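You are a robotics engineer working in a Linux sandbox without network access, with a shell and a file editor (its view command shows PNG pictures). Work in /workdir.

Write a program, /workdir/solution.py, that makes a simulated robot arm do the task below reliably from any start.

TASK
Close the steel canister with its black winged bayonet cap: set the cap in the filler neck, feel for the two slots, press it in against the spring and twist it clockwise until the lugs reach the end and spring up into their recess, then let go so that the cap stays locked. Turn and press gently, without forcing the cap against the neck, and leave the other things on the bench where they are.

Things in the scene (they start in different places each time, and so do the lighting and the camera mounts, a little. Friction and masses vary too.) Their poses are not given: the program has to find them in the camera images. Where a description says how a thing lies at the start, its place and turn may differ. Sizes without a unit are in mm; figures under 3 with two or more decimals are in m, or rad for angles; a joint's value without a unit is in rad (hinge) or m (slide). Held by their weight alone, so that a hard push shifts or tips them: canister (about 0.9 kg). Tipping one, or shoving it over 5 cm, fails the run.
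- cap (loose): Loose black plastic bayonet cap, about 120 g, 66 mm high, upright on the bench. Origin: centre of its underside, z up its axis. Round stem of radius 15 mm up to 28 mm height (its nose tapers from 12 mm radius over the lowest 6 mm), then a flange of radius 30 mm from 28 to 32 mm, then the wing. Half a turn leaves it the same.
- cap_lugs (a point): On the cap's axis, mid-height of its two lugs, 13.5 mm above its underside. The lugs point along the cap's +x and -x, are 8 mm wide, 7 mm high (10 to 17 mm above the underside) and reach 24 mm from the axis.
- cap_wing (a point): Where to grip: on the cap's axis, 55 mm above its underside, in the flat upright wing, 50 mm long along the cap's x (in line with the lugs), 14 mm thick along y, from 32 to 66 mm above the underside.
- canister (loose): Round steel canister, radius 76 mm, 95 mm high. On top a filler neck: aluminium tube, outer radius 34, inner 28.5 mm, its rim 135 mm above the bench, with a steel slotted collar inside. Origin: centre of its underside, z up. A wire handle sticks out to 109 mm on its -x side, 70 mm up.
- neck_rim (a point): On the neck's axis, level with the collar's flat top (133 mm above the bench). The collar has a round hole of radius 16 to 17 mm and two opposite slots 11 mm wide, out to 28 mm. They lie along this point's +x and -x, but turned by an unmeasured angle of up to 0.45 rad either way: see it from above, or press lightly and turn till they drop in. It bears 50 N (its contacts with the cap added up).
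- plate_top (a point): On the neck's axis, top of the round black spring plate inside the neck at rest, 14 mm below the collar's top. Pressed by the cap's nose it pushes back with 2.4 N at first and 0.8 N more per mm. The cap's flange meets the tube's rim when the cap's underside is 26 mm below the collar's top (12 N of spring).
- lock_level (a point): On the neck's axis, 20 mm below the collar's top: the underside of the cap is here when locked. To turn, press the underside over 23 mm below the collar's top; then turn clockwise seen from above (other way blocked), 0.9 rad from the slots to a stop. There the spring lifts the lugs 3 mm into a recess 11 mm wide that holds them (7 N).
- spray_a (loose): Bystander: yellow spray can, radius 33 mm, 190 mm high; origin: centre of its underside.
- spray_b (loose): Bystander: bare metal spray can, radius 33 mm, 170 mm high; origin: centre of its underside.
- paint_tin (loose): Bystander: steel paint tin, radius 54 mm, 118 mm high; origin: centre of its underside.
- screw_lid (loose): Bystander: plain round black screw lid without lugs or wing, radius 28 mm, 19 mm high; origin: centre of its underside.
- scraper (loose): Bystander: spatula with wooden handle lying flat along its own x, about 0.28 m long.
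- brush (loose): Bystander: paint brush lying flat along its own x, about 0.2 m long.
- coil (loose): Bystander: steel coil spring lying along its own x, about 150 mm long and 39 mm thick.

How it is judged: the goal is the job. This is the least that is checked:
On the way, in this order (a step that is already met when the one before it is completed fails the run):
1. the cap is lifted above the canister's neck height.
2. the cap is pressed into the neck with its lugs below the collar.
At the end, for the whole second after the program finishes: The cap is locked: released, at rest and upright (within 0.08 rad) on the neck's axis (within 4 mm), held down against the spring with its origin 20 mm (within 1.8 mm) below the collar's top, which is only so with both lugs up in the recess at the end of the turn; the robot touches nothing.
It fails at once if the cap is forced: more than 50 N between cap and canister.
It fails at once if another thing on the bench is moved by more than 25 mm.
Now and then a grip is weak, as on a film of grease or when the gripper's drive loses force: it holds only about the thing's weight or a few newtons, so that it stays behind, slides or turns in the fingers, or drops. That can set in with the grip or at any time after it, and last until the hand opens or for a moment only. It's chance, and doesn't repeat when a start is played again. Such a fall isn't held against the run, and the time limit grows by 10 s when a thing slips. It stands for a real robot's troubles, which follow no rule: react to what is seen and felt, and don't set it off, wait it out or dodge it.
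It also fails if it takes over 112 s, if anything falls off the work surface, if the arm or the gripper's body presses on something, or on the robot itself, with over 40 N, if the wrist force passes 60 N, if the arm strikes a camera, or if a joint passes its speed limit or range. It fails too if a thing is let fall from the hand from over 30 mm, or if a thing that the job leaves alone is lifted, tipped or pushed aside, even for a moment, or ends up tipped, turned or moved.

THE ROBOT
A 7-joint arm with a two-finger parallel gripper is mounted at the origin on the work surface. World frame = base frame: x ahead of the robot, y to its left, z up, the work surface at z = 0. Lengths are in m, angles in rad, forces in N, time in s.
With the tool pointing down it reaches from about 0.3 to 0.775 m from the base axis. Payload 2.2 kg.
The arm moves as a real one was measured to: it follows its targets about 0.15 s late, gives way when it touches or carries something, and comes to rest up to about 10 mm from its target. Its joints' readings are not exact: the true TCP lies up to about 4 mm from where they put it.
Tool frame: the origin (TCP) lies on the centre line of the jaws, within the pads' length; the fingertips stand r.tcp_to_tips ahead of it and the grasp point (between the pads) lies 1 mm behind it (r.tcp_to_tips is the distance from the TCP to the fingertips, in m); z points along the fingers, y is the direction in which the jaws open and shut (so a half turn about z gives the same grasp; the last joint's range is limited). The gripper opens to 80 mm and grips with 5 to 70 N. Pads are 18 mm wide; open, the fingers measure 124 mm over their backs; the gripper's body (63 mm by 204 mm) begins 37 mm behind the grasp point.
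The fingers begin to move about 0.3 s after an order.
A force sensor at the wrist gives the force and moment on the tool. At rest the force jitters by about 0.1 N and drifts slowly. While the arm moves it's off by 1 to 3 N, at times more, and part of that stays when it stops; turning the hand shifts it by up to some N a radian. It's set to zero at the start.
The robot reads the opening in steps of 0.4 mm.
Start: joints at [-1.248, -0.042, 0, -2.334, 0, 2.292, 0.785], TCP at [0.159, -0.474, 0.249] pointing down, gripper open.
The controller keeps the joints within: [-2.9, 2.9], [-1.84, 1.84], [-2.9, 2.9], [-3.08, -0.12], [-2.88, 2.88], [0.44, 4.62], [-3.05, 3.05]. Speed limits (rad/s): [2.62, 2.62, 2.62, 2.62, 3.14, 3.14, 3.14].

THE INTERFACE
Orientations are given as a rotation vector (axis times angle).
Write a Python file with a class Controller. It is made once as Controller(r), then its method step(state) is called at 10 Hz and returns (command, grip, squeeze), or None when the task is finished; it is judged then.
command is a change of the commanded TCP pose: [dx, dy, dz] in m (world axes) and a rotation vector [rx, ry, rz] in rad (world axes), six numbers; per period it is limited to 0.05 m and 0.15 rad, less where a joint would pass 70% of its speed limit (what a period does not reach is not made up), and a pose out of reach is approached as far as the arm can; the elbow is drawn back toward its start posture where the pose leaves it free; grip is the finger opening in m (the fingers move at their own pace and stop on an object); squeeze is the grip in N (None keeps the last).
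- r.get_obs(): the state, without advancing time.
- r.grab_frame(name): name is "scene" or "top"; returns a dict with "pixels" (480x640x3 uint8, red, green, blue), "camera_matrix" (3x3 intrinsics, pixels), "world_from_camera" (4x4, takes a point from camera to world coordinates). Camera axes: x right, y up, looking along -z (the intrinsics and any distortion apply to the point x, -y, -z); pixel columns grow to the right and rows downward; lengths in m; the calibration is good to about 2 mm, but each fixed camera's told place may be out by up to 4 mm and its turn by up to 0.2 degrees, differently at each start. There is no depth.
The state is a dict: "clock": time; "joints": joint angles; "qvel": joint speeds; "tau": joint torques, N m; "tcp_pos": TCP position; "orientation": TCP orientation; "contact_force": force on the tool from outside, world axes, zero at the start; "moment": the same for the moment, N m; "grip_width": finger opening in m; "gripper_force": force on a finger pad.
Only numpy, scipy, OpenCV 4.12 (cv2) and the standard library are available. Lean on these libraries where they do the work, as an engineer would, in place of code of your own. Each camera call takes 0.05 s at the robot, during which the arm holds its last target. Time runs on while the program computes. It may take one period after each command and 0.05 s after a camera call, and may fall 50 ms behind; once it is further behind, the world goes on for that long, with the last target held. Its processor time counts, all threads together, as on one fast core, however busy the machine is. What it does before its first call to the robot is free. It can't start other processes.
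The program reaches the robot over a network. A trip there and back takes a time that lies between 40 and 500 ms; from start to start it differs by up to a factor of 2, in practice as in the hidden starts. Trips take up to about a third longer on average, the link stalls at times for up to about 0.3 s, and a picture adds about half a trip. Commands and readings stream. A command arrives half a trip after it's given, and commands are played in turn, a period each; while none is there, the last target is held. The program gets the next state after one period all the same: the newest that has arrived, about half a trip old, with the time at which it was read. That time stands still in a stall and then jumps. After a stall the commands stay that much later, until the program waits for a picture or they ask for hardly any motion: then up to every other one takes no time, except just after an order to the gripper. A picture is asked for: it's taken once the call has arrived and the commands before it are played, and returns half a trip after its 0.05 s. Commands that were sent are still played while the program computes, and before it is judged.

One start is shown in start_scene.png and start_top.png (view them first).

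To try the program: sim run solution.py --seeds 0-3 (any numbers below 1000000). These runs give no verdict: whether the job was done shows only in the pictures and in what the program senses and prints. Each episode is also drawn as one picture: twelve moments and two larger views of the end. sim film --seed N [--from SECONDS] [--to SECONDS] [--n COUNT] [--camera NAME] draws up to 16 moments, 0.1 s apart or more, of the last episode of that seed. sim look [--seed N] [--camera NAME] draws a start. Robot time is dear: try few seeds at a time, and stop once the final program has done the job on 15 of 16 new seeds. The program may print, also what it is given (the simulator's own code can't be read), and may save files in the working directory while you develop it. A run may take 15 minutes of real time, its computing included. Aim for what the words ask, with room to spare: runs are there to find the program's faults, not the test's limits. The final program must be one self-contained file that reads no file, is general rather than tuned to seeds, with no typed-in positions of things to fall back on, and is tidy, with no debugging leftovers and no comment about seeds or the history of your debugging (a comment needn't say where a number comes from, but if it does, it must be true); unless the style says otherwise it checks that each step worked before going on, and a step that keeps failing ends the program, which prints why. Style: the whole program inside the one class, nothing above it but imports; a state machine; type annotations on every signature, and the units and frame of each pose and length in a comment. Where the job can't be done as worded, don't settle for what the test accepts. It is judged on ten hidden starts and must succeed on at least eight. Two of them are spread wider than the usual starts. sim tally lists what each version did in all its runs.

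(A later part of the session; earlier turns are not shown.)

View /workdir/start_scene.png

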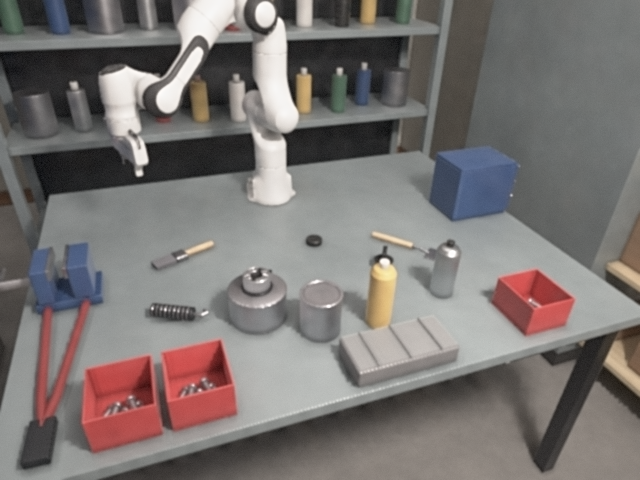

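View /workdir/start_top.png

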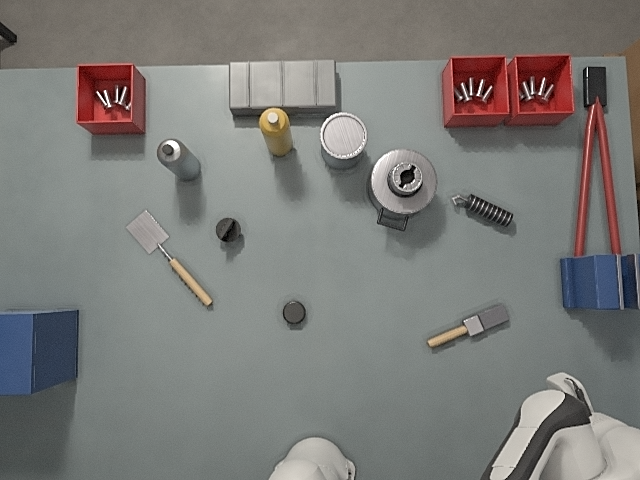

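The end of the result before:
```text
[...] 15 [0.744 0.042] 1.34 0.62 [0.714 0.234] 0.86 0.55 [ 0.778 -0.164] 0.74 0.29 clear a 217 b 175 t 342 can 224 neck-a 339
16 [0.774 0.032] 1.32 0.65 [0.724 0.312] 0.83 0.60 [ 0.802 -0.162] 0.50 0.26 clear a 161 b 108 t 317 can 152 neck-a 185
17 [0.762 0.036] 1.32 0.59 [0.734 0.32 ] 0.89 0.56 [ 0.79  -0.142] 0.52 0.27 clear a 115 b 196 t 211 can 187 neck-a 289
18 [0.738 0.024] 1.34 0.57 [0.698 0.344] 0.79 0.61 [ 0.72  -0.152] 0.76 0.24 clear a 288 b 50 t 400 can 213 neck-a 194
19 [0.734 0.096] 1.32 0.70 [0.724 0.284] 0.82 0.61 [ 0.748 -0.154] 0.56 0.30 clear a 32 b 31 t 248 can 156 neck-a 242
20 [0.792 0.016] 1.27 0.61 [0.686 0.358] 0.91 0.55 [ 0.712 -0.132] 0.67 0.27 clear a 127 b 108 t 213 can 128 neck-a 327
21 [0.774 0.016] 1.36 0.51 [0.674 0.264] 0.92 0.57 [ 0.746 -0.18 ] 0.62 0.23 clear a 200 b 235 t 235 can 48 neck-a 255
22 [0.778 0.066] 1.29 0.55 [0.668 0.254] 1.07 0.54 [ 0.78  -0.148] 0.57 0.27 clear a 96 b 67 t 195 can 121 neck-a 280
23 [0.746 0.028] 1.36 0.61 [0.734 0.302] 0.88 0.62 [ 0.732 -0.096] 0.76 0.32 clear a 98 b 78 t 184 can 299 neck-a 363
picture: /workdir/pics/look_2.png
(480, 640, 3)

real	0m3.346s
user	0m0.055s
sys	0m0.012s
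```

```bash
cd /workdir; mkdir -p logs; sed '/^def load/,$d' per.py > exp1.py; cat >> exp1.py <<'E'
import pickle
from scipy.spatial.transform import Rotation as R
class Controller:
    def __init__(s,r):
        s.r=r; s.g=s.run(); s.log=[]; s.grip=.08; s.sq=40; s.tag=''; s.extra={}
    def step(s,st):
        s.st=st
        try: d=next(s.g)
        except StopIteration:
            pickle.dump((s.log,s.extra),open('/workdir/logs/exp1.pk','wb')); return None
        s.cmd=s.cmd+d
        s.log.append(dict(st,cmd=s.cmd.copy(),tag=s.tag,grip=s.grip))
        return np.r_[d[:3],0,0,d[3]],s.grip,s.sq
    def pose(s):
        m=R.from_rotvec(s.st['orientation']).as_matrix(); return np.r_[s.st['tcp_pos'],np.arctan2(m[1,0],m[0,0])]
    def move(s,goal,T):
        a=s.cmd.copy(); n=int(T*10)
        for k in range(1,n+1):
            u=k/n; yield a+(goal-a)*(3*u*u-2*u**3)-s.cmd
    def wait(s,T):
        for _ in range(int(T*10)): yield np.zeros(4)
    def fix(s,goal,n=3):
        for _ in range(n):
            yield from s.wait(.9)
            yield from s.move(s.cmd+goal-s.pose(),.2)
        yield from s.wait(.9)
    def run(s):
        s.cmd=s.pose(); p=P()
        f=s.r.grab_frame('top'); f['grey']=f['pixels'].astype(np.float32).mean(2)
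        n=p.neck(f)[0]; c=max(p.caps(f),key=lambda x:x['ring']*(x['wing']>.04)*(x['c'][1]>-.3))
        w=lambda a:(a+np.pi/2)%np.pi-np.pi/2
        s.extra=dict(n=n,c=c); print(n,c)
        g=np.r_[c['c'],.25,w(c['yaw'])]; s.tag='go'
        yield from s.move(g,3); yield from s.fix(g,1)
        s.tag='down'; d=np.array([0,0,.15,0]); g=g-d
        yield from s.move(s.cmd-d,1.5); yield from s.fix(g,2)
        d=np.array([0,0,.048,0]); g=g-d
        yield from s.move(s.cmd-d,1); yield from s.fix(g,2)
        s.tag='close'; s.grip=0; yield from s.wait(2)
        s.tag='lift'; yield from s.move(s.cmd+[0,0,.19,0],1.5); yield from s.wait(1)
        s.tag='carry'; g=np.r_[n[1],.24,w(n[2])]; yield from s.move(g,2)
        g[2]=.195; yield from s.move(g,1); yield from s.fix(g,3)
        s.extra['scene']=[s.r.grab_frame('scene') for _ in range(2)]; s.extra['top']=s.r.grab_frame('top');s.extra['pose']=s.pose()
        s.tag='xstep'
        for k in (0,1):
            for sg in (1,-1,-1,1):
                for _ in range(12): yield np.eye(4)[k]*sg*.0004
        yield from s.fix(g,2)
        s.tag='press'; f0=s.st['contact_force'][2]
        for _ in range(120):
            if s.st['contact_force'][2]-f0>14: break
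            yield np.array([0,0,-.0006,0])
        yield from s.wait(1.5)
        s.tag='turn'; m0=s.st['moment'][2]
        for _ in range(70):
            if abs(s.st['moment'][2]-m0)>.35: break
            yield np.array([0,0,0,-.018])
        yield from s.wait(1)
        s.tag='ease'
        for _ in range(80):
            if s.st['contact_force'][2]-f0<-2: break
            yield np.array([0,0,.0005,0])
        yield from s.wait(1); s.tag='open'; s.grip=.06; yield from s.wait(1.5)
        yield from s.move(s.cmd+[0,0,.08,0],1); yield from s.wait(1)
E
sim run exp1.py --seeds 0
cat > plot.py <<'E'
import pickle,sys,numpy as np
from scipy.spatial.transform import Rotation as R
import matplotlib; matplotlib.use('Agg'); import matplotlib.pyplot as plt
E
python3 plot.py
```

```text
seed 0: ran (73.32 s, 0.08 s of it while the program computed)
  peaks (forces smoothed over 0.04 s; joint_speed as a share of its limit): {'wrist_N': 19.25, 'joint_speed': 0.33}
  printed:
    (np.float64(0.9158313284415739), array([ 0.55376485, -0.10708123]), np.float64(2.8539740763750365), 1.6122218370437622) {'c': array([0.64514647, 0.20815952]), 'ring': 0.7112782597541809, 'edge': np.float64(0.8011274933815002), 'r': np.float64(29.372049368221983), 'yaw': np.float64(1.98), 'wing': np.float32(0.09549631), 'ratio': np.float32(2.9942493), 'dark': np.float32(0.44310504)}
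seed 0 drawn, picture: /workdir/pics/film_25_0.png
1 run
Traceback (most recent call last):
  File "/workdir/plot.py", line 3, in <module>
    import matplotlib; matplotlib.use('Agg'); import matplotlib.pyplot as plt
    ^^^^^^^^^^^^^^^^^
ModuleNotFoundError: No module named 'matplotlib'
```

```bash
cd /workdir; cat > show.py <<'E'
import pickle,sys,numpy as np
from scipy.spatial.transform import Rotation as R
log,ex=pickle.load(open(sys.argv[1],'rb')); k=int(sys.argv[2]); a=float(sys.argv[3]) if len(sys.argv)>3 else 0; b=float(sys.argv[4]) if len(sys.argv)>4 else 999
for l in log[::k]:
    if not a<=l['clock']<=b: continue
    m=R.from_rotvec(l['orientation']).as_matrix(); y=np.arctan2(m[1,0],m[0,0]); p=l['tcp_pos']*1e3; c=l['cmd']
    f=lambda v,s:' '.join(s%x for x in v)
    print('%5.1f %-6s'%(l['clock'],l['tag'][:6]),f(p,'%6.1f'),'%6.3f'%y,'|e',f(c[:3]*1e3-p,'%5.1f'),'%4.0f'%(1e3*((c[3]-y+np.pi)%(2*np.pi)-np.pi)),'|t',f(m[:2,2]*1e3,'%3.0f'),'|F',f(l['contact_force'],'%5.1f'),'|M',f(l['moment']*1e3,'%4.0f'),'|%4.1f %2.0f'%(l['grip_width']*1e3,l['gripper_force']))
E
python3 show.py logs/exp1.pk 3
```

View /workdir/pics/film_25_0.png

```text
  0.0 go      158.2 -473.0  248.3 -1.248 |e   1.6   2.2   0.0    0 |t  -1   2 |F   0.0   0.0   0.0 |M   -2   -1   -2 |80.5  0
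  0.6 go      158.2 -473.0  248.3 -1.248 |e  23.6  33.1   0.1    4 |t  -1   2 |F  -0.5  -0.0   0.0 |M  -14   12   -1 |80.5  0
  0.9 go      173.9 -458.4  243.0 -1.232 |e  51.5  79.3   5.5   -5 |t  -7  15 |F  -0.9  -1.3  -1.1 |M  -86   38    4 |80.1  0
  1.2 go      210.3 -411.9  243.5 -1.217 |e  74.2 115.5   5.2   -8 |t -17  19 |F  -0.5  -1.7   0.1 |M  -90   31   10 |80.1  0
  1.5 go      264.2 -338.0  244.4 -1.202 |e  89.0 137.9   4.6  -11 |t -21  19 |F  -0.3  -0.6  -1.2 |M  -49  -17    3 |80.1  0
  1.7 go      325.0 -249.2  245.8 -1.188 |e 100.9 150.8   3.4  -13 |t -20  10 |F   0.0   0.5   0.4 |M  -10  -27   -2 |80.1  0
  2.1 go      393.1 -137.0  249.6 -1.174 |e 103.7 137.6  -0.2  -14 |t -13 -10 |F   0.3  -0.8  -0.6 |M   39   14   -1 |80.1  0
  2.4 go      458.8  -31.0  256.6 -1.169 |e 100.9 119.7  -6.9   -8 |t   7  -8 |F  -1.6  -0.3   0.1 |M   73   42    3 |80.1  0
  2.7 go      525.4   59.4  256.9 -1.160 |e  83.6  98.3  -7.0   -8 |t  28   1 |F   0.5   0.8  -0.7 |M   40   60    8 |80.1  0
  3.0 go      581.6  136.6  255.6 -1.153 |e  57.3  62.9  -5.6  -10 |t  34  23 |F   0.5   0.0   0.4 |M   29   35    7 |80.1  0
  3.3 go      621.0  187.0  252.2 -1.151 |e  24.2  21.1  -2.2  -10 |t  20  30 |F   0.6   0.4   0.6 |M   13    5    4 |80.1  0
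  3.6 go      639.6  206.7  249.2 -1.150 |e   5.6   1.4   0.8  -11 |t  10  23 |F   0.1  -0.2  -0.1 |M   37   -5    7 |80.1  0
  3.9 go      643.8  204.6  248.3 -1.155 |e   1.4   3.6   1.7   -7 |t  14   1 |F   0.0   0.1   0.1 |M    2   28   12 |80.1  0
  4.2 go      644.9  205.3  246.8 -1.166 |e   0.3   4.2   4.9    6 |t  13  -2 |F  -0.4  -0.3  -0.0 |M   20   24    0 |80.1  0
  4.5 go      646.1  205.9  245.8 -1.172 |e  -0.7   5.1   7.4   15 |t  11  -3 |F  -0.4   0.2  -0.7 |M    1   34   -2 |80.1  0
  4.8 go      647.5  209.7  248.4 -1.169 |e  -2.1   1.3   4.8   12 |t  13  -1 |F  -0.3   0.1  -0.0 |M   36   29    6 |80.1  0
  5.1 go      648.0  209.1  247.7 -1.169 |e  -2.6   1.9   5.5   12 |t  11  -2 |F  -0.3  -0.1  -0.3 |M   18   27   -1 |80.1  0
  5.3 down    647.9  209.2  248.0 -1.169 |e  -2.5   1.8  -2.1   11 |t  11  -3 |F  -0.2  -0.0   0.1 |M   16   32   -3 |80.1  0
  5.7 down    647.7  209.0  247.4 -1.169 |e  -2.4   2.0 -33.1   12 |t  10  -5 |F   0.2   0.1   0.3 |M   16   18   -0 |80.1  0
  6.0 down    641.1  206.6  233.2 -1.169 |e   4.3   4.4 -62.4   11 |t -14 -16 |F   0.8  -0.1   1.3 |M   26   28   -9 |80.1  0
  6.2 down    639.6  206.1  191.1 -1.168 |e   5.8   4.8 -61.5   11 |t -24 -18 |F  -1.3  -0.5   0.3 |M   53  -28    4 |80.1  0
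  6.6 down    639.4  206.2  143.8 -1.168 |e   6.0   4.8 -38.7   10 |t -25 -16 |F  -1.4  -0.5  -0.3 |M   47  -34   -7 |80.1  0
  6.9 down    639.6  206.3  113.1 -1.168 |e   5.8   4.6  -9.8   10 |t -24 -15 |F   0.1  -0.3   0.3 |M   45  -27   -0 |80.1  0
  7.2 down    640.1  206.6  104.0 -1.168 |e   5.3   4.4  -0.7   10 |t -20 -14 |F  -0.2   0.4   0.2 |M   47  -32    5 |80.1  0
  7.5 down    640.2  206.7  103.8 -1.168 |e   5.1   4.3  -0.5   10 |t -20 -13 |F  -0.1   0.2  -0.2 |M   35  -27    5 |80.1  0
  7.8 down    640.2  206.7  103.6 -1.168 |e  10.0   5.7  -4.0   16 |t -20 -13 |F  -0.3   0.2  -0.2 |M   31  -21    0 |80.1  0
  8.1 down    640.5  206.7  103.6 -1.166 |e   9.7   5.8  -3.9   14 |t -19 -13 |F  -0.1   0.6  -0.1 |M   34   -4    3 |80.1  0
  8.4 down    642.6  207.1  102.2 -1.162 |e   7.7   5.3  -2.6   11 |t -18 -13 |F  -0.4  -0.2  -0.2 |M   31  -19   -2 |80.1  0
  8.7 down    643.0  207.4  102.2 -1.162 |e   7.3   5.1  -2.6   10 |t -18 -12 |F  -0.4   0.0  -0.1 |M   34  -15    2 |80.1  0
  9.0 down    643.0  207.3  102.2 -1.162 |e   9.5   5.9  -4.8   10 |t -18 -12 |F  -0.2  -0.2  -0.0 |M   34  -16    4 |80.1  0
  9.3 down    644.1  207.8  101.0 -1.162 |e   8.4   5.5  -3.6   10 |t -17 -12 |F  -0.2   0.3   0.4 |M   33  -20   -3 |80.1  0
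  9.6 down    645.2  208.2   99.9 -1.162 |e   7.3   5.1  -2.5   10 |t -17 -12 |F  -0.1   0.0  -0.1 |M   31  -16   -1 |80.1  0
  9.9 down    645.3  208.2  100.0 -1.162 |e   7.2   5.0  -3.9   10 |t -17 -12 |F  -0.7   0.0  -0.2 |M   31   -6   -4 |80.1  0
 10.2 down    645.2  208.2   99.9 -1.162 |e   7.2   5.0 -19.4   10 |t -17 -12 |F  -0.2   0.2   0.1 |M   34  -21    0 |80.1  0
 10.5 down    644.0  207.9   91.4 -1.162 |e   8.5   5.3 -31.6   10 |t -22 -13 |F   0.3   0.0   0.7 |M   39  -28    3 |80.1  0
 10.8 down    643.2  207.6   70.6 -1.162 |e   9.3   5.6 -21.2   10 |t -23 -12 |F  -0.9  -0.8   0.8 |M   39  -19   -3 |80.1  0
 11.1 down    643.9  207.9   53.4 -1.162 |e   8.6   5.3  -4.0   10 |t -22 -12 |F  -0.4   0.2  -0.9 |M   33  -24    7 |80.1  0
 11.4 down    645.3  208.4   52.2 -1.162 |e   7.1   4.8  -2.8   10 |t -20 -11 |F  -0.4  -0.3  -0.2 |M   33  -21   -1 |80.1  0
 11.7 down    645.4  208.5   52.3 -1.161 |e   7.1   4.8  -2.9   10 |t -20 -11 |F  -0.5  -0.1   0.0 |M   31  -10   -0 |80.1  0
 12.0 down    645.4  208.5   52.3 -1.162 |e   6.8   4.4  -3.1   10 |t -20 -11 |F  -0.2   0.1  -0.1 |M   29  -20   -7 |80.1  0
 12.3 down    645.4  208.3   52.2 -1.162 |e   6.8   4.6  -3.1   10 |t -20 -11 |F  -0.3  -0.0  -0.2 |M   28  -17    1 |80.1  0
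 12.6 down    645.5  208.3   52.3 -1.162 |e   6.8   4.7  -3.1   10 |t -20 -11 |F  -0.3   0.3  -0.2 |M   31  -15    2 |80.1  0
 12.9 down    645.5  208.3   52.2 -1.162 |e   6.6   4.6  -3.2   10 |t -20 -11 |F  -0.4   0.4   0.0 |M   30  -14    2 |80.1  0
 13.2 down    645.4  208.3   52.2 -1.162 |e   6.5   4.6  -3.4   10 |t -20 -11 |F  -0.3   0.2  -0.1 |M   34  -19    3 |80.1  0
 13.5 down    645.4  208.3   52.1 -1.162 |e   6.5   4.6  -3.3   10 |t -20 -11 |F  -0.5   0.1  -0.1 |M   35  -20   -0 |80.1  0
 13.8 down    645.4  208.3   52.1 -1.162 |e   6.5   4.6  -3.2   10 |t -20 -11 |F  -0.4   0.3   0.2 |M   32  -22   -2 |80.1  0
 14.1 close   645.4  208.2   52.1 -1.162 |e   6.5   4.6  -3.2   10 |t -20 -11 |F  -0.2   0.2  -0.1 |M   34  -23    7 |80.1  0
 14.3 close   645.4  208.3   52.1 -1.162 |e   6.5   4.6  -3.2   10 |t -20 -11 |F  -0.4   0.1   0.1 |M   40  -17    3 |80.1  0
 14.7 close   645.4  208.2   52.1 -1.162 |e   6.5   4.6  -3.2   10 |t -20 -11 |F  -0.6   0.2  -0.1 |M   32  -19    3 |62.7  0
 15.0 close   645.4  208.2   52.1 -1.162 |e   6.5   4.6  -3.2   10 |t -20 -11 |F  -0.5   0.1   0.1 |M   34  -13    6 |31.8  0
 15.2 close   645.4  208.3   52.0 -1.162 |e   6.5   4.6  -3.1   10 |t -20 -11 |F  -0.4   0.3   1.0 |M   38  -15   -3 |13.6 40
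 15.6 close   645.4  208.3   52.0 -1.162 |e   6.6   4.5  -3.1   10 |t -20 -11 |F  -0.4   0.1   0.8 |M   37  -29   -4 |14.0 16
 15.9 close   645.4  208.3   52.0 -1.162 |e   6.5   4.6  -3.1   10 |t -20 -11 |F  -0.4   0.1   0.4 |M   33  -19   -1 |14.0 16
 16.2 lift    645.3  208.3   52.0 -1.162 |e   6.6   4.5  16.7   10 |t -20 -11 |F  -0.4   0.1   0.6 |M   37  -27   -2 |14.0 16
 16.4 lift    646.0  208.5   52.6 -1.162 |e   5.9   4.4  63.2   10 |t -19 -10 |F  -1.2  -0.4  -1.4 |M   24   14   -3 |14.0 16
 16.8 lift    657.8  212.0   86.9 -1.162 |e  -5.9   0.9  85.1   10 |t  15  -0 |F  -1.0   0.2  -1.3 |M   19    9    2 |14.0 16
 17.1 lift    658.7  212.1  146.6 -1.162 |e  -6.8   0.7  72.5   11 |t  18  -2 |F   0.7  -1.1  -0.3 |M   26   14    2 |14.0 16
 17.4 lift    655.9  210.9  195.8 -1.163 |e  -4.0   1.9  43.1   11 |t  17  -4 |F  -0.4  -0.1  -1.9 |M   15   50    6 |14.0 16
 17.7 lift    654.2  210.3  232.0 -1.163 |e  -2.3   2.5   6.9   12 |t  15  -5 |F  -0.9   0.8  -0.6 |M   20   42    5 |14.0 16
 18.0 lift    653.4  210.1  234.7 -1.163 |e  -1.4   2.7   4.2   12 |t  11  -7 |F  -0.4   0.1  -1.1 |M   32   32    6 |14.0 16
 18.3 lift    653.3  210.1  234.7 -1.163 |e  -1.4   2.7   4.2   12 |t  11  -7 |F  -0.1   0.2  -1.0 |M   32   24   -5 |14.0 16
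 18.5 carry   653.3  210.1  234.7 -1.163 |e  -4.2  -6.2   4.2   36 |t  11  -7 |F  -0.1   0.2  -1.1 |M   28   25   -3 |14.0 16
 18.9 carry   653.5  209.3  234.7 -1.160 |e -16.9 -46.5   4.4  143 |t  11  -7 |F  -0.5   1.0  -1.3 |M   85   33  -12 |14.0 16
 19.2 carry   650.8  183.1  231.8 -1.097 |e -33.4 -82.9   7.4  250 |t  -2 -22 |F  -0.4   0.1  -0.7 |M  156  -15   -0 |14.0 16
 19.4 carry   634.4  127.5  234.3 -0.973 |e -38.9 -98.5   5.2  318 |t -30 -29 |F  -2.0   1.7  -0.9 |M   97  -27   -9 |14.0 16
 19.8 carry   612.0   57.0  234.4 -0.796 |e -37.1 -95.0   5.3  322 |t -37 -28 |F  -2.5  -0.6  -0.8 |M   80  -21    2 |14.0 16
 20.0 carry   589.3  -10.6  235.0 -0.617 |e -29.6 -77.0   4.9  277 |t -38 -23 |F  -1.8  -0.9  -1.8 |M   34   15   11 |14.0 16
 20.4 carry   566.2  -76.9  235.6 -0.429 |e -12.4 -30.2   4.4  141 |t -36 -18 |F  -1.0  -0.9  -1.0 |M  -19   36   17 |14.0 16
 20.7 carry   555.3 -107.6  235.8 -0.325 |e  -1.5   0.5  -5.5   38 |t -34 -14 |F  -1.6  -1.0  -1.8 |M  -49   63   24 |14.0 16
 21.0 carry   553.1 -110.2  233.4 -0.300 |e   0.7   3.1 -22.6   13 |t -32 -14 |F  -1.6  -1.0  -1.4 |M   35   29   16 |14.0 16
 21.3 carry   548.5 -108.8  221.2 -0.297 |e   5.3   1.7 -24.9   10 |t -29 -14 |F  -1.2  -0.7  -0.6 |M   40   60   14 |14.0 16
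 21.6 carry   548.3 -108.3  201.6 -0.296 |e   5.4   1.3  -6.6    8 |t -29 -16 |F  -2.7  -0.1  -1.6 |M   31   52   12 |14.0 16
 21.9 carry   549.3 -108.7  195.0 -0.296 |e   4.5   1.6   0.0    8 |t -27 -15 |F  -1.8  -0.7  -0.6 |M   35   44   16 |14.0 16
 22.1 carry   549.5 -108.6  195.0 -0.296 |e   4.3   1.5   0.0    9 |t -27 -15 |F  -2.3  -0.2  -1.1 |M   42   54   23 |14.0 16
 22.5 carry   549.5 -108.5  195.0 -0.296 |e   8.6   2.9   0.1   17 |t -26 -14 |F  -1.7  -0.4  -1.0 |M   29   55   14 |14.0 16
 22.8 carry   549.6 -108.3  195.0 -0.296 |e   8.4   2.7   0.1   17 |t -26 -13 |F  -2.2  -0.7  -0.8 |M   12   67    7 |14.0 16
 23.1 carry   550.9 -105.8  195.3 -0.290 |e   7.2   0.1  -0.2   11 |t -22 -13 |F  -2.4  -0.5  -0.6 |M   38   54   15 |14.0 16
 23.4 carry   550.8 -106.3  195.3 -0.290 |e   7.3   0.7  -0.2   11 |t -22 -12 |F  -2.0  -0.5  -1.0 |M   21   64   11 |14.0 16
 23.7 carry   550.8 -106.1  195.3 -0.290 |e  10.2  -0.4  -0.5   13 |t -22 -11 |F  -2.3  -0.7  -0.9 |M   23   65   14 |14.0 16
 23.9 carry   551.5 -106.3  195.7 -0.289 |e   9.5  -0.2  -1.0   13 |t -21 -11 |F  -1.6  -0.6  -1.2 |M   30   81   11 |14.0 16
 24.1 carry   552.8 -106.7  196.0 -0.289 |e   8.3   0.2  -1.2   12 |t -19 -11 |F  -2.2  -0.4  -1.5 |M   20   66   17 |14.0 16
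 24.5 carry   553.7 -106.9  195.3 -0.288 |e   7.3   0.3  -0.6   12 |t -20 -11 |F  -2.0  -0.8  -1.1 |M   19   66   15 |14.0 16
 24.9 carry   553.7 -106.9  195.3 -0.288 |e   7.3   0.1  -0.8   12 |t -19 -10 |F  -2.1  -0.6  -1.2 |M   18   67   14 |14.0 16
 25.2 carry   553.7 -107.0  195.2 -0.288 |e   7.3   0.3  -0.7   12 |t -20 -10 |F  -2.1  -0.8  -1.0 |M   22   64    3 |14.0 16
 25.5 carry   553.7 -107.0  195.2 -0.288 |e   7.3   0.2  -0.7   12 |t -20 -10 |F  -1.9  -0.3  -1.2 |M   23   67   15 |14.0 16
 26.6 xstep   553.7 -106.9  195.2 -0.288 |e   8.1   0.2  -0.7   12 |t -19  -9 |F  -1.8  -0.9  -0.9 |M   18   68   17 |14.0 16
 26.9 xstep   554.0 -106.9  195.2 -0.288 |e   9.1   0.2  -0.7   12 |t -19  -9 |F  -2.2  -0.3  -1.3 |M   14   71    7 |14.0 16
 27.2 xstep   555.2 -106.9  195.2 -0.288 |e   9.0   0.1  -0.7   12 |t -18  -9 |F  -2.1  -0.6  -1.2 |M   18   64   17 |14.0 16
 27.5 xstep   556.0 -106.9  195.2 -0.287 |e   9.4   0.2  -0.7   11 |t -18 -10 |F  -1.9  -0.3  -1.0 |M   22   70   22 |14.0 16
 27.8 xstep   557.3 -106.9  195.1 -0.287 |e   7.8   0.2  -0.6   11 |t -17 -10 |F  -1.8  -0.3  -0.9 |M   17   73   13 |14.0 16
 28.1 xstep   558.6 -106.9  195.1 -0.287 |e   5.2   0.2  -0.6   11 |t -16 -10 |F  -2.3  -0.4  -1.0 |M   13   66   19 |14.0 16
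 28.4 xstep   558.6 -107.2  195.0 -0.287 |e   4.0   0.5  -0.5   11 |t -16 -10 |F  -2.5  -0.2  -0.8 |M   18   75   14 |14.0 16
 28.7 xstep   558.6 -107.4  195.0 -0.287 |e   2.8   0.6  -0.5   11 |t -16 -10 |F  -2.1  -0.4  -0.9 |M   23   75   13 |14.0 16
 29.0 xstep   558.6 -107.5  194.9 -0.288 |e   1.7   0.8  -0.4   12 |t -16 -10 |F  -1.9  -0.5  -0.9 |M   18   69   18 |14.0 16
 29.3 xstep   558.5 -107.7  194.9 -0.288 |e   0.5   1.0  -0.4   12 |t -16  -9 |F  -2.0  -0.4  -1.2 |M   18   73   14 |14.0 16
 29.6 xstep   557.8 -107.8  194.2 -0.288 |e   0.1   1.1   0.3   12 |t -17  -9 |F  -2.6  -0.1  -1.3 |M   24   73    7 |14.0 16
 29.9 xstep   557.1 -107.9  193.6 -0.289 |e  -0.4   1.2   0.9   13 |t -19  -9 |F  -2.0  -0.1  -1.2 |M   24   72   15 |14.0 16
 30.1 xstep   556.5 -108.0  193.1 -0.289 |e   0.5   1.2   1.4   13 |t -20  -8 |F  -2.3  -0.7  -0.9 |M   21   59   10 |14.0 16
 30.5 xstep   555.6 -108.1  192.2 -0.289 |e   2.6   1.4   2.3   13 |t -22  -8 |F  -2.0  -0.6  -1.0 |M   15   62   15 |14.0 16
 30.8 xstep   555.6 -107.9  192.2 -0.289 |e   3.9   1.2   2.3   13 |t -22  -8 |F  -2.1  -0.6  -1.0 |M   22   60    9 |14.0 16
 31.1 xstep   555.6 -107.7  192.1 -0.288 |e   5.0   1.0   2.3   12 |t -22  -8 |F  -2.0  -0.6  -1.0 |M   15   56   11 |14.0 16
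 31.4 xstep   555.6 -107.5  192.1 -0.288 |e   5.4   1.6   2.3   12 |t -22  -8 |F  -2.0  -0.4  -0.7 |M   16   55   13 |14.0 16
 31.7 xstep   555.8 -107.3  192.3 -0.288 |e   5.2   2.5   2.2   11 |t -22  -8 |F  -2.1  -0.5  -1.1 |M   19   56   21 |14.0 16
 32.0 xstep   556.1 -106.4  192.4 -0.286 |e   4.9   2.9   2.1   10 |t -22  -7 |F  -2.1  -0.4  -0.9 |M   22   58   16 |14.0 16
 32.3 xstep   556.3 -105.5  192.4 -0.284 |e   4.7   3.2   2.1    8 |t -21  -7 |F  -1.5  -0.8  -1.5 |M   13   69   11 |14.0 16
 32.6 xstep   556.5 -104.5  192.4 -0.283 |e   4.5   1.8   2.1    7 |t -21  -7 |F  -2.0  -0.7  -0.8 |M   10   59   11 |14.0 16
 32.9 xstep   556.7 -103.5  192.4 -0.281 |e   4.3  -0.5   2.1    5 |t -21  -6 |F  -2.1  -0.7  -1.1 |M   15   67   22 |14.0 16
 33.2 xstep   556.7 -103.3  192.4 -0.281 |e   4.3  -1.8   2.1    5 |t -21  -6 |F  -2.0  -0.4  -0.6 |M   22   67   12 |14.0 16
 33.5 xstep   556.5 -104.3  192.4 -0.283 |e   4.5  -2.0   2.1    6 |t -21  -6 |F  -2.2  -0.4  -0.8 |M   13   66   17 |14.0 16
 33.8 xstep   556.4 -105.3  192.4 -0.284 |e   4.7  -2.3   2.1    8 |t -21  -6 |F  -1.6  -0.6  -0.9 |M   14   64   18 |14.0 16
 34.1 xstep   556.2 -106.3  192.4 -0.286 |e   4.9  -2.4   2.1   10 |t -21  -6 |F  -2.2  -0.2  -0.8 |M   16   63   16 |14.0 16
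 34.4 xstep   556.1 -107.3  192.5 -0.288 |e   5.0  -2.6   2.0   12 |t -21  -6 |F  -2.3  -0.6  -1.0 |M   17   53   19 |14.0 16
 34.7 xstep   556.0 -108.5  192.7 -0.289 |e   5.1  -2.6   1.8   13 |t -21  -6 |F  -2.0  -0.6  -0.9 |M   19   59   10 |14.0 16
 35.0 xstep   555.9 -109.7  192.8 -0.289 |e   5.1  -1.1   1.7   12 |t -20  -6 |F  -1.8  -0.5  -1.3 |M   16   60   14 |14.0 16
 35.3 xstep   555.8 -110.8  192.9 -0.289 |e   5.2   1.3   1.6   12 |t -20  -6 |F  -2.1  -0.5  -1.1 |M   23   60    9 |14.0 16
 35.6 xstep   555.8 -111.0  192.9 -0.289 |e   5.2   2.7   1.5   12 |t -20  -6 |F  -2.1  -0.4  -1.1 |M   23   66   10 |14.0 16
 35.9 xstep   555.9 -110.7  192.9 -0.288 |e   5.2   3.6   1.6   12 |t -20  -6 |F  -2.3  -0.4  -0.8 |M    7   69   11 |14.0 16
 36.2 xstep   556.1 -109.6  192.9 -0.286 |e   5.0   2.9   1.6   10 |t -20  -6 |F  -2.2  -0.7  -0.9 |M   15   64   12 |14.0 16
 36.5 xstep   556.3 -108.6  192.9 -0.284 |e   4.8   1.9   1.6    8 |t -20  -5 |F  -1.7  -0.7  -1.2 |M    9   63   14 |14.0 16
 36.8 xstep   556.3 -108.3  192.9 -0.284 |e   4.7   1.6   1.6    8 |t -20  -5 |F  -1.9  -0.2  -0.9 |M   16   67   16 |14.0 16
 37.1 xstep   556.3 -108.3  192.9 -0.284 |e   2.1   2.9   3.6    4 |t -20  -5 |F  -2.1  -0.4  -1.0 |M   11   68   16 |14.0 16
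 37.4 xstep   556.3 -108.3  192.9 -0.284 |e   2.2   2.9   3.7    4 |t -20  -5 |F  -2.0  -0.4  -1.0 |M   13   73   16 |14.0 16
 37.7 xstep   556.4 -107.9  192.9 -0.283 |e   2.1   2.4   3.6    3 |t -20  -5 |F  -2.1  -0.4  -1.0 |M   18   66   14 |14.0 16
 38.0 xstep   556.4 -107.9  192.9 -0.283 |e   2.1   2.4   3.6    3 |t -20  -5 |F  -2.1  -0.6  -1.1 |M   10   66   19 |14.0 16
 38.3 xstep   556.4 -107.9  192.9 -0.283 |e  -0.6   3.2   5.7   -1 |t -20  -5 |F  -2.0  -0.7  -1.1 |M    5   66   17 |14.0 16
 38.6 xstep   556.4 -107.9  193.0 -0.283 |e  -0.6   3.2   5.7   -1 |t -20  -5 |F  -2.2  -0.5  -1.1 |M   16   65   16 |14.0 16
 38.8 xstep   556.6 -107.9  193.5 -0.283 |e  -0.7   3.2   5.1   -1 |t -19  -5 |F  -2.1  -0.4  -1.1 |M   19   63    8 |14.0 16
 39.2 press   556.6 -107.9  193.6 -0.283 |e  -0.8   3.2   4.4   -1 |t -19  -5 |F  -2.2  -0.4  -1.0 |M   10   68   17 |14.0 16
 39.5 press   556.6 -107.9  193.6 -0.283 |e  -0.8   3.2   2.6   -1 |t -19  -5 |F  -2.2  -0.5  -0.9 |M   15   77   15 |14.0 16
 39.8 press   556.5 -107.9  193.5 -0.283 |e  -0.6   3.2   0.9   -1 |t -19  -5 |F  -2.3  -0.8  -1.2 |M   14   61   16 |14.0 16
 40.1 press   555.4 -107.7  192.5 -0.283 |e   0.4   3.0   0.2   -1 |t -21  -5 |F  -2.2  -0.6  -1.1 |M   15   62   15 |14.0 16
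 40.4 press   554.4 -107.5  191.5 -0.283 |e   1.4   2.8  -0.6   -1 |t -24  -4 |F  -2.1  -0.4  -0.9 |M   15   63   14 |14.0 16
 40.7 press   553.4 -107.3  190.5 -0.283 |e   2.4   2.6  -1.5   -1 |t -26  -4 |F  -2.0  -0.7  -0.8 |M   15   52   14 |14.0 16
 41.0 press   552.7 -107.1  189.5 -0.283 |e   3.1   2.5  -2.3   -1 |t -26  -4 |F  -2.3  -0.2  -0.9 |M   16   50   18 |14.0 16
 41.3 press   552.1 -107.0  188.4 -0.283 |e   3.8   2.3  -2.9   -1 |t -26  -4 |F  -1.8  -0.3  -0.7 |M   15   46    6 |14.0 16
 41.6 press   551.5 -106.9  187.3 -0.283 |e   4.4   2.2  -3.7   -1 |t -25  -4 |F  -2.0  -0.5  -1.2 |M   13   53    6 |14.0 16
 41.9 press   551.0 -106.8  186.0 -0.283 |e   4.8   2.1  -4.2   -1 |t -25  -4 |F  -1.9  -0.7  -0.8 |M   10   55   17 |14.0 16
 42.2 press   551.1 -106.8  184.2 -0.283 |e   4.8   2.1  -4.1   -1 |t -25  -4 |F  -1.4   0.1  -1.1 |M   13   55   20 |14.0 16
 42.5 press   551.1 -106.8  182.4 -0.283 |e   4.8   2.1  -4.1   -1 |t -25  -4 |F  -2.0  -0.5  -0.8 |M    6   60   12 |14.0 16
 42.8 press   551.3 -106.8  180.9 -0.283 |e   4.5   2.2  -4.5   -1 |t -24  -4 |F  -1.5  -0.9  -0.9 |M -136   51   24 |14.0 16
 43.1 press   551.6 -106.9  180.2 -0.283 |e   4.2   2.2  -5.6   -1 |t -23  -4 |F  -2.5  -2.2   0.8 |M -394  134   28 |14.0 16
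 43.4 press   551.6 -107.1  179.6 -0.283 |e   4.2   2.4  -6.7   -1 |t -22  -5 |F  -2.5  -2.8   1.2 |M -562  188   26 |14.0 16
 43.7 press   551.5 -107.7  178.2 -0.284 |e   4.3   3.0  -7.1    0 |t -21  -5 |F  -3.2  -3.5   1.8 |M -667  246   32 |14.0 16
 44.0 press   550.8 -108.0  174.7 -0.285 |e   5.1   3.3  -5.5    1 |t -24  -4 |F  -2.3  -3.8   0.2 |M -752  230   26 |14.0 16
 44.3 press   550.8 -108.0  172.8 -0.285 |e   5.0   3.3  -5.4    1 |t -24  -4 |F  -3.0  -3.7   0.2 |M -769  279   37 |14.0 16
 44.6 press   550.8 -108.1  171.1 -0.285 |e   5.1   3.4  -5.5    1 |t -24  -4 |F  -2.8  -4.0   0.2 |M -781  275   38 |14.0 16
 44.9 press   550.8 -108.1  170.0 -0.285 |e   5.0   3.4  -6.2    1 |t -24  -4 |F  -3.3  -3.5   1.4 |M -746  384   33 |14.0 16
 45.2 press   550.9 -108.1  169.6 -0.285 |e   5.0   3.5  -7.5    1 |t -23  -4 |F  -3.4  -3.7   2.0 |M -782  346   39 |14.0 16
 45.5 press   551.0 -108.2  167.6 -0.285 |e   4.8   3.6  -7.4    1 |t -22  -4 |F  -3.4  -4.0   1.7 |M -787  326   37 |14.0 16
 45.8 press   551.1 -108.3  165.8 -0.285 |e   4.7   3.6  -7.4    1 |t -22  -4 |F  -3.0  -4.0   2.0 |M -792  318   34 |14.0 16
 46.1 press   551.1 -108.3  164.0 -0.285 |e   4.7   3.7  -7.4    1 |t -22  -4 |F  -3.4  -4.0   2.1 |M -793  314   37 |14.0 16
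 46.4 press   551.1 -108.4  162.3 -0.285 |e   4.7   3.7  -7.4    1 |t -22  -4 |F  -3.1  -3.7   1.5 |M -798  315   32 |14.0 16
 46.7 press   551.1 -108.4  160.7 -0.285 |e   4.7   3.8  -7.7    1 |t -22  -4 |F  -3.4  -3.6   2.3 |M -805  359   42 |14.0 16
 47.0 press   551.2 -108.5  159.8 -0.286 |e   4.7   3.8  -8.6    1 |t -22  -5 |F  -3.3  -4.1   3.1 |M -798  372   42 |14.0 16
 47.3 press   551.2 -108.5  158.8 -0.286 |e   4.6   3.9  -9.4    1 |t -21  -5 |F  -3.5  -3.6   3.8 |M -793  413   43 |14.0 16
 47.6 press   551.3 -108.6  157.9 -0.286 |e   4.6   3.9 -10.3    1 |t -20  -5 |F  -3.6  -4.0   4.6 |M -791  439   45 |14.0 16
 47.9 press   551.3 -108.6  156.9 -0.286 |e   4.5   3.9 -11.1    1 |t -20  -5 |F  -3.6  -4.0   5.2 |M -782  468   43 |14.0 16
 48.2 press   551.3 -108.6  156.0 -0.286 |e   4.5   4.0 -12.0    2 |t -19  -5 |F  -3.7  -4.0   6.4 |M -782  510   43 |14.0 16
 48.5 press   551.4 -108.6  155.0 -0.286 |e   4.5   4.0 -12.8    1 |t -19  -5 |F  -4.3  -4.2   7.2 |M -764  543   30 |14.0 16
 48.8 press   551.4 -108.7  154.1 -0.286 |e   4.5   4.0 -13.6    2 |t -18  -5 |F  -4.5  -3.9   7.7 |M -755  577   37 |14.0 16
 49.1 press   551.4 -108.7  153.2 -0.286 |e   4.4   4.0 -14.5    2 |t -18  -5 |F  -4.4  -4.0   8.7 |M -731  610   31 |14.0 16
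 49.4 press   551.5 -108.7  152.2 -0.286 |e   4.4   4.1 -15.4    2 |t -17  -5 |F  -4.6  -4.1   9.6 |M -730  640   32 |14.0 16
 49.7 press   551.6 -108.8  151.2 -0.286 |e   4.2   4.1 -16.2    2 |t -16  -6 |F  -4.6  -4.0  10.5 |M -726  643   33 |14.0 16
 50.0 press   551.9 -108.9  150.3 -0.286 |e   3.9   4.2 -17.1    2 |t -15  -6 |F  -4.5  -4.1  11.2 |M -730  647   41 |14.0 16
 50.3 press   552.1 -109.0  149.4 -0.286 |e   3.7   4.3 -18.0    2 |t -14  -6 |F  -4.3  -4.1  11.7 |M -722  647   34 |14.0 16
 50.6 press   552.5 -109.1  149.0 -0.286 |e   3.3   4.4 -18.7    2 |t -12  -6 |F  -4.7  -3.8  13.3 |M -718  650   35 |14.0 16
 50.9 press   553.0 -109.2  148.9 -0.286 |e   2.8   4.6 -18.6    2 |t -10  -7 |F  -4.9  -4.4  14.8 |M -715  657   23 |14.0 16
 51.2 press   553.1 -109.3  148.9 -0.286 |e   2.7   4.6 -18.6    2 |t  -9  -7 |F  -4.7  -4.2  14.6 |M -710  658   32 |14.0 16
 51.5 press   553.1 -109.3  148.8 -0.286 |e   2.7   4.6 -18.6    2 |t  -9  -7 |F  -4.7  -4.0  14.9 |M -706  658   29 |14.0 16
 51.8 press   553.1 -109.3  148.9 -0.286 |e   2.7   4.6 -18.6    2 |t  -9  -7 |F  -4.6  -4.0  14.8 |M -706  667   23 |14.0 16
 52.1 turn    553.1 -109.3  148.8 -0.286 |e   2.7   4.6 -18.6  -16 |t  -9  -7 |F  -4.8  -4.2  14.7 |M -708  659   25 |14.0 16
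 52.4 turn    553.1 -109.3  148.9 -0.286 |e   2.7   4.6 -18.6  -70 |t  -9  -7 |F  -4.8  -3.9  14.8 |M -660  650   26 |14.0 16
 52.7 turn    553.2 -109.4  148.8 -0.313 |e   2.6   4.7 -18.5  -97 |t  -9  -7 |F  -4.3  -2.9  14.6 |M -511  594  122 |14.0 16
 53.0 turn    553.2 -109.5  148.7 -0.359 |e   2.6   4.9 -18.5 -105 |t  -9  -7 |F  -4.6  -2.7  15.3 |M -406  594  127 |14.0 16
 53.3 turn    553.2 -109.7  148.8 -0.413 |e   2.7   5.0 -18.5 -106 |t  -9  -7 |F  -4.2  -2.5  14.9 |M -322  532  117 |14.0 16
 53.6 turn    553.2 -109.8  148.8 -0.471 |e   2.6   5.1 -18.5 -101 |t  -9  -6 |F  -3.8  -2.1  14.8 |M -316  505  112 |14.0 16
 53.9 turn    553.2 -109.8  148.8 -0.525 |e   2.6   5.2 -18.5 -102 |t  -9  -6 |F  -3.6  -2.2  15.0 |M -329  532  127 |14.0 16
 54.2 turn    553.1 -110.0  148.8 -0.572 |e   2.7   5.3 -18.5 -108 |t  -9  -6 |F  -4.7  -2.3  15.5 |M -335  600  128 |14.0 16
 54.5 turn    553.1 -110.1  148.8 -0.631 |e   2.7   5.5 -18.5 -104 |t  -9  -6 |F  -4.9  -1.8  15.3 |M -345  665  136 |14.0 16
 54.8 turn    553.0 -110.3  148.8 -0.686 |e   2.8   5.6 -18.5 -102 |t  -9  -6 |F  -4.5  -2.5  16.1 |M -363  709  130 |14.0 16
 55.1 turn    553.0 -110.4  148.8 -0.739 |e   2.8   5.7 -18.5 -104 |t  -9  -6 |F  -4.6  -2.9  16.0 |M -380  735  128 |14.0 16
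 55.4 turn    553.0 -110.5  148.8 -0.793 |e   2.8   5.8 -18.5 -103 |t  -9  -6 |F  -4.7  -2.4  16.5 |M -397  723  125 |14.0 16
 55.7 turn    553.0 -110.6  148.8 -0.847 |e   2.9   5.9 -18.6 -103 |t  -9  -6 |F  -4.0  -2.8  15.8 |M -428  702  127 |14.0 16
 56.0 turn    552.9 -110.6  148.8 -0.898 |e   2.9   5.9 -18.5 -106 |t  -9  -6 |F  -4.1  -2.7  16.0 |M -435  681  121 |14.0 16
 56.3 turn    552.9 -110.7  148.8 -0.953 |e   2.9   6.0 -18.5 -105 |t  -9  -6 |F  -4.3  -2.2  15.7 |M -448  734  140 |14.4 16
 56.6 turn    552.9 -110.8  148.8 -1.002 |e   3.0   6.1 -18.5 -110 |t  -9  -6 |F  -3.9  -2.6  16.4 |M -459  780  152 |14.4 16
 56.9 turn    552.8 -110.9  148.8 -1.062 |e   3.0   6.2 -18.5 -104 |t  -9  -6 |F  -4.7  -2.2  16.9 |M -459  858  149 |15.1 16
 57.2 turn    552.8 -111.0  148.8 -1.113 |e   3.0   6.3 -18.5 -108 |t  -9  -6 |F  -4.9  -2.8  16.8 |M -480  816  152 |15.5 16
 57.5 turn    552.8 -111.1  148.8 -1.168 |e   3.1   6.4 -18.5 -106 |t  -9  -6 |F  -4.8  -2.7  18.1 |M -487  953  152 |15.5 16
 57.8 turn    552.7 -111.2  148.8 -1.222 |e   3.1   6.5 -18.5 -106 |t  -9  -6 |F  -5.0  -2.6  18.2 |M -489  985  143 |15.9 16
 58.1 turn    552.7 -111.3  148.8 -1.275 |e   3.1   6.6 -18.5 -107 |t  -9  -6 |F  -4.8  -2.5  18.1 |M -526  972  144 |15.1 39
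 58.4 turn    552.7 -111.3  148.8 -1.332 |e   3.1   6.6 -18.5 -104 |t  -9  -6 |F  -4.9  -2.5  18.1 |M -542  948  138 |15.1 39
 58.7 turn    552.9 -110.7  148.8 -1.378 |e   2.9   6.1 -18.5 -113 |t  -8  -6 |F  -2.7  -2.2  15.5 |M -543  393  267 |15.1 39
 59.0 turn    553.5 -109.5  148.7 -1.434 |e   2.4   4.8 -18.5 -111 |t  -7  -6 |F  -1.5  -1.8  15.0 |M -367  155  302 |15.1 39
 59.3 turn    554.0 -108.5  148.7 -1.486 |e   1.8   3.8 -18.5  -58 |t  -5  -5 |F   0.0  -1.2  14.5 |M -215   39  324 |15.1 39
 59.6 turn    554.2 -108.2  148.7 -1.511 |e   1.6   3.5 -18.5  -33 |t  -4  -5 |F   0.2  -0.6  14.4 |M  -68    8  334 |15.1 40
 59.9 turn    554.2 -108.1  148.7 -1.514 |e   1.6   3.5 -18.5  -30 |t  -4  -5 |F   0.3  -0.3  14.5 |M  -17  -14  333 |15.1 40
 60.2 ease    554.2 -108.1  148.7 -1.515 |e   1.6   3.5 -17.5  -29 |t  -4  -5 |F   0.3  -0.2  14.4 |M   -5  -11  335 |15.1 40
 60.5 ease    554.2 -108.1  148.7 -1.516 |e   1.6   3.5 -16.0  -28 |t  -4  -5 |F   0.2  -0.6  14.2 |M  -71   11  332 |15.1 40
 60.8 ease    554.2 -108.1  148.7 -1.517 |e   1.6   3.4 -14.5  -27 |t  -4  -5 |F  -0.2  -1.1  14.5 |M -160   30  329 |15.1 39
 61.1 ease    554.3 -108.0  148.7 -1.518 |e   1.6   3.4 -13.0  -26 |t  -4  -5 |F  -0.1  -1.2  14.3 |M -229   89  327 |15.1 39
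 61.4 ease    554.3 -108.0  148.7 -1.518 |e   1.5   3.4 -11.5  -26 |t  -4  -5 |F  -0.8  -1.3  14.2 |M -281  222  335 |15.1 39
 61.7 ease    554.4 -108.0  148.8 -1.519 |e   1.5   3.4 -10.0  -26 |t  -4  -5 |F  -0.7  -1.7  13.0 |M -292  247  302 |15.1 39
 62.0 ease    554.4 -107.9  148.8 -1.521 |e   1.4   3.3  -8.6  -23 |t  -4  -4 |F  -0.7  -1.5  12.0 |M -296  259  284 |15.1 39
 62.3 ease    554.5 -107.9  148.8 -1.522 |e   1.3   3.2  -7.1  -22 |t  -4  -3 |F  -0.9  -1.4  11.6 |M -310  317  271 |15.1 39
 62.6 ease    554.6 -107.9  148.9 -1.523 |e   1.3   3.2  -5.7  -21 |t  -3  -2 |F  -1.2  -1.3  10.9 |M -316  363  265 |15.1 39
 62.9 ease    554.6 -107.9  148.9 -1.524 |e   1.2   3.2  -4.2  -20 |t  -3  -2 |F  -1.7  -1.3  10.1 |M -318  393  253 |15.1 39
 63.2 ease    554.7 -107.8  149.0 -1.525 |e   1.1   3.2  -2.7  -19 |t  -3  -1 |F  -1.2  -1.4   8.8 |M -349  372  234 |15.1 39
 63.5 ease    554.8 -107.8  149.2 -1.526 |e   1.0   3.1  -1.4  -18 |t  -2  -1 |F  -2.0  -1.3   8.5 |M -339  471  217 |15.1 39
 63.8 ease    555.1 -107.7  150.0 -1.527 |e   0.7   3.0  -0.7  -17 |t  -1  -1 |F  -2.8  -1.1   7.7 |M -296  718  173 |15.1 39
 64.1 ease    555.4 -107.6  150.8 -1.529 |e   0.5   2.9  -0.0  -16 |t   1  -0 |F  -3.4  -0.7   7.5 |M -227  883  147 |15.1 39
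 64.4 ease    555.6 -107.5  151.5 -1.530 |e   0.2   2.9   0.7  -15 |t   2  -0 |F  -3.4  -0.9   7.2 |M -203  950  135 |15.1 39
 64.7 ease    555.7 -107.5  152.3 -1.530 |e   0.1   2.8   1.4  -14 |t   3  -0 |F  -3.3  -0.8   6.7 |M -211  938  128 |14.7 39
 65.0 ease    555.7 -107.5  153.1 -1.530 |e   0.1   2.8   2.1  -14 |t   3   0 |F  -3.2  -0.9   5.9 |M -226  875  136 |14.7 39
 65.3 ease    555.7 -107.5  153.9 -1.530 |e   0.1   2.8   2.8  -14 |t   3   1 |F  -2.9  -1.4   5.4 |M -261  817  143 |14.7 39
 65.6 ease    555.7 -107.5  154.5 -1.530 |e   0.1   2.8   3.7  -14 |t   3   1 |F  -2.7  -1.1   5.0 |M -273  767  152 |14.7 39
 65.9 ease    555.7 -107.4  154.9 -1.530 |e   0.1   2.8   4.8  -14 |t   4   1 |F  -1.0  -1.5   2.5 |M -348  373  145 |14.7 39
 66.2 ease    555.7 -107.5  155.0 -1.531 |e   0.1   2.8   6.3  -14 |t   4   1 |F  -1.1  -1.9   1.4 |M -362  335  150 |14.7 39
 66.5 ease    555.7 -107.5  155.0 -1.531 |e   0.1   2.8   7.7  -14 |t   4   1 |F  -0.4  -1.7   0.2 |M -393  255  155 |14.7 38
 66.8 ease    555.8 -107.3  155.1 -1.531 |e   0.0   2.6   9.2  -13 |t   4   1 |F  -0.1  -1.6  -1.2 |M -379  163  118 |14.7 39
 67.1 ease    555.8 -107.3  155.1 -1.531 |e  -0.0   2.6  10.6  -13 |t   4   2 |F   0.0  -1.4  -2.6 |M -384  133  120 |14.7 39
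 67.4 ease    555.9 -107.1  155.2 -1.532 |e  -0.1   2.4  11.1  -12 |t   4   2 |F   0.3  -1.5  -3.6 |M -343   99   97 |14.7 39
 67.7 ease    556.0 -106.9  155.2 -1.532 |e  -0.1   2.2  11.0  -12 |t   4   2 |F   0.4  -1.3  -5.2 |M -356    8   81 |14.7 38
 68.0 ease    556.0 -106.9  155.2 -1.533 |e  -0.1   2.2  11.0  -11 |t   4   2 |F   0.6  -1.3  -5.1 |M -337    6   79 |14.7 38
 68.3 open    556.0 -106.9  155.2 -1.533 |e  -0.2   2.2  11.0  -11 |t   4   2 |F   0.6  -1.5  -4.9 |M -355   10   73 |14.7 38
 68.6 open    556.0 -106.9  155.2 -1.533 |e  -0.1   2.2  11.0  -11 |t   4   2 |F   0.6  -1.3  -5.0 |M -351   14   83 |14.7 38
 68.9 open    556.9 -106.4  156.4 -1.534 |e  -1.0   1.8   9.8  -11 |t   7   2 |F  -0.1   0.1  -0.7 |M  -13   -6   -1 |19.7  0
 69.2 open    558.1 -105.5  162.4 -1.535 |e  -2.3   0.8   3.9   -9 |t  11   2 |F   0.6  -0.1   0.2 |M   -5   -3    7 |48.0  0
 69.5 open    558.0 -105.6  162.3 -1.535 |e  -2.1   0.9   3.9   -9 |t  10   2 |F   0.5  -0.2  -0.2 |M  -10  -13    1 |60.1  0
 69.8 open    558.0 -105.6  162.3 -1.535 |e  -2.1   0.9   6.2   -9 |t  10   2 |F   0.7   0.0  -0.1 |M   -5  -10   -1 |60.1  0
 70.1 open    558.0 -105.5  162.3 -1.535 |e  -2.1   0.9  32.1   -9 |t  10   2 |F   0.5  -0.2   0.1 |M  -11   -8   -2 |60.1  0
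 70.4 open    559.4 -105.7  172.9 -1.535 |e  -3.6   1.0  56.0   -9 |t  12   3 |F   0.4   0.2  -0.3 |M    1   -9    2 |60.1  0
 70.7 open    560.0 -105.5  209.0 -1.535 |e  -4.2   0.9  37.3   -9 |t  16   4 |F   0.1   0.3  -0.4 |M  -12   -2    4 |60.1  0
 71.0 open    558.6 -105.1  238.4 -1.535 |e  -2.8   0.4   7.8   -9 |t  15   6 |F   0.3   0.1  -0.7 |M   -7  -11    2 |60.1  0
 71.3 open    557.6 -104.9  242.9 -1.535 |e  -1.7   0.2   3.4   -9 |t  12   7 |F   0.5   0.1   0.4 |M  -11  -12   -3 |60.1  0
 71.6 open    557.5 -104.9  242.8 -1.535 |e  -1.7   0.2   3.4   -9 |t  11   7 |F   0.5  -0.3   0.3 |M   -8  -10   -4 |60.1  0
```

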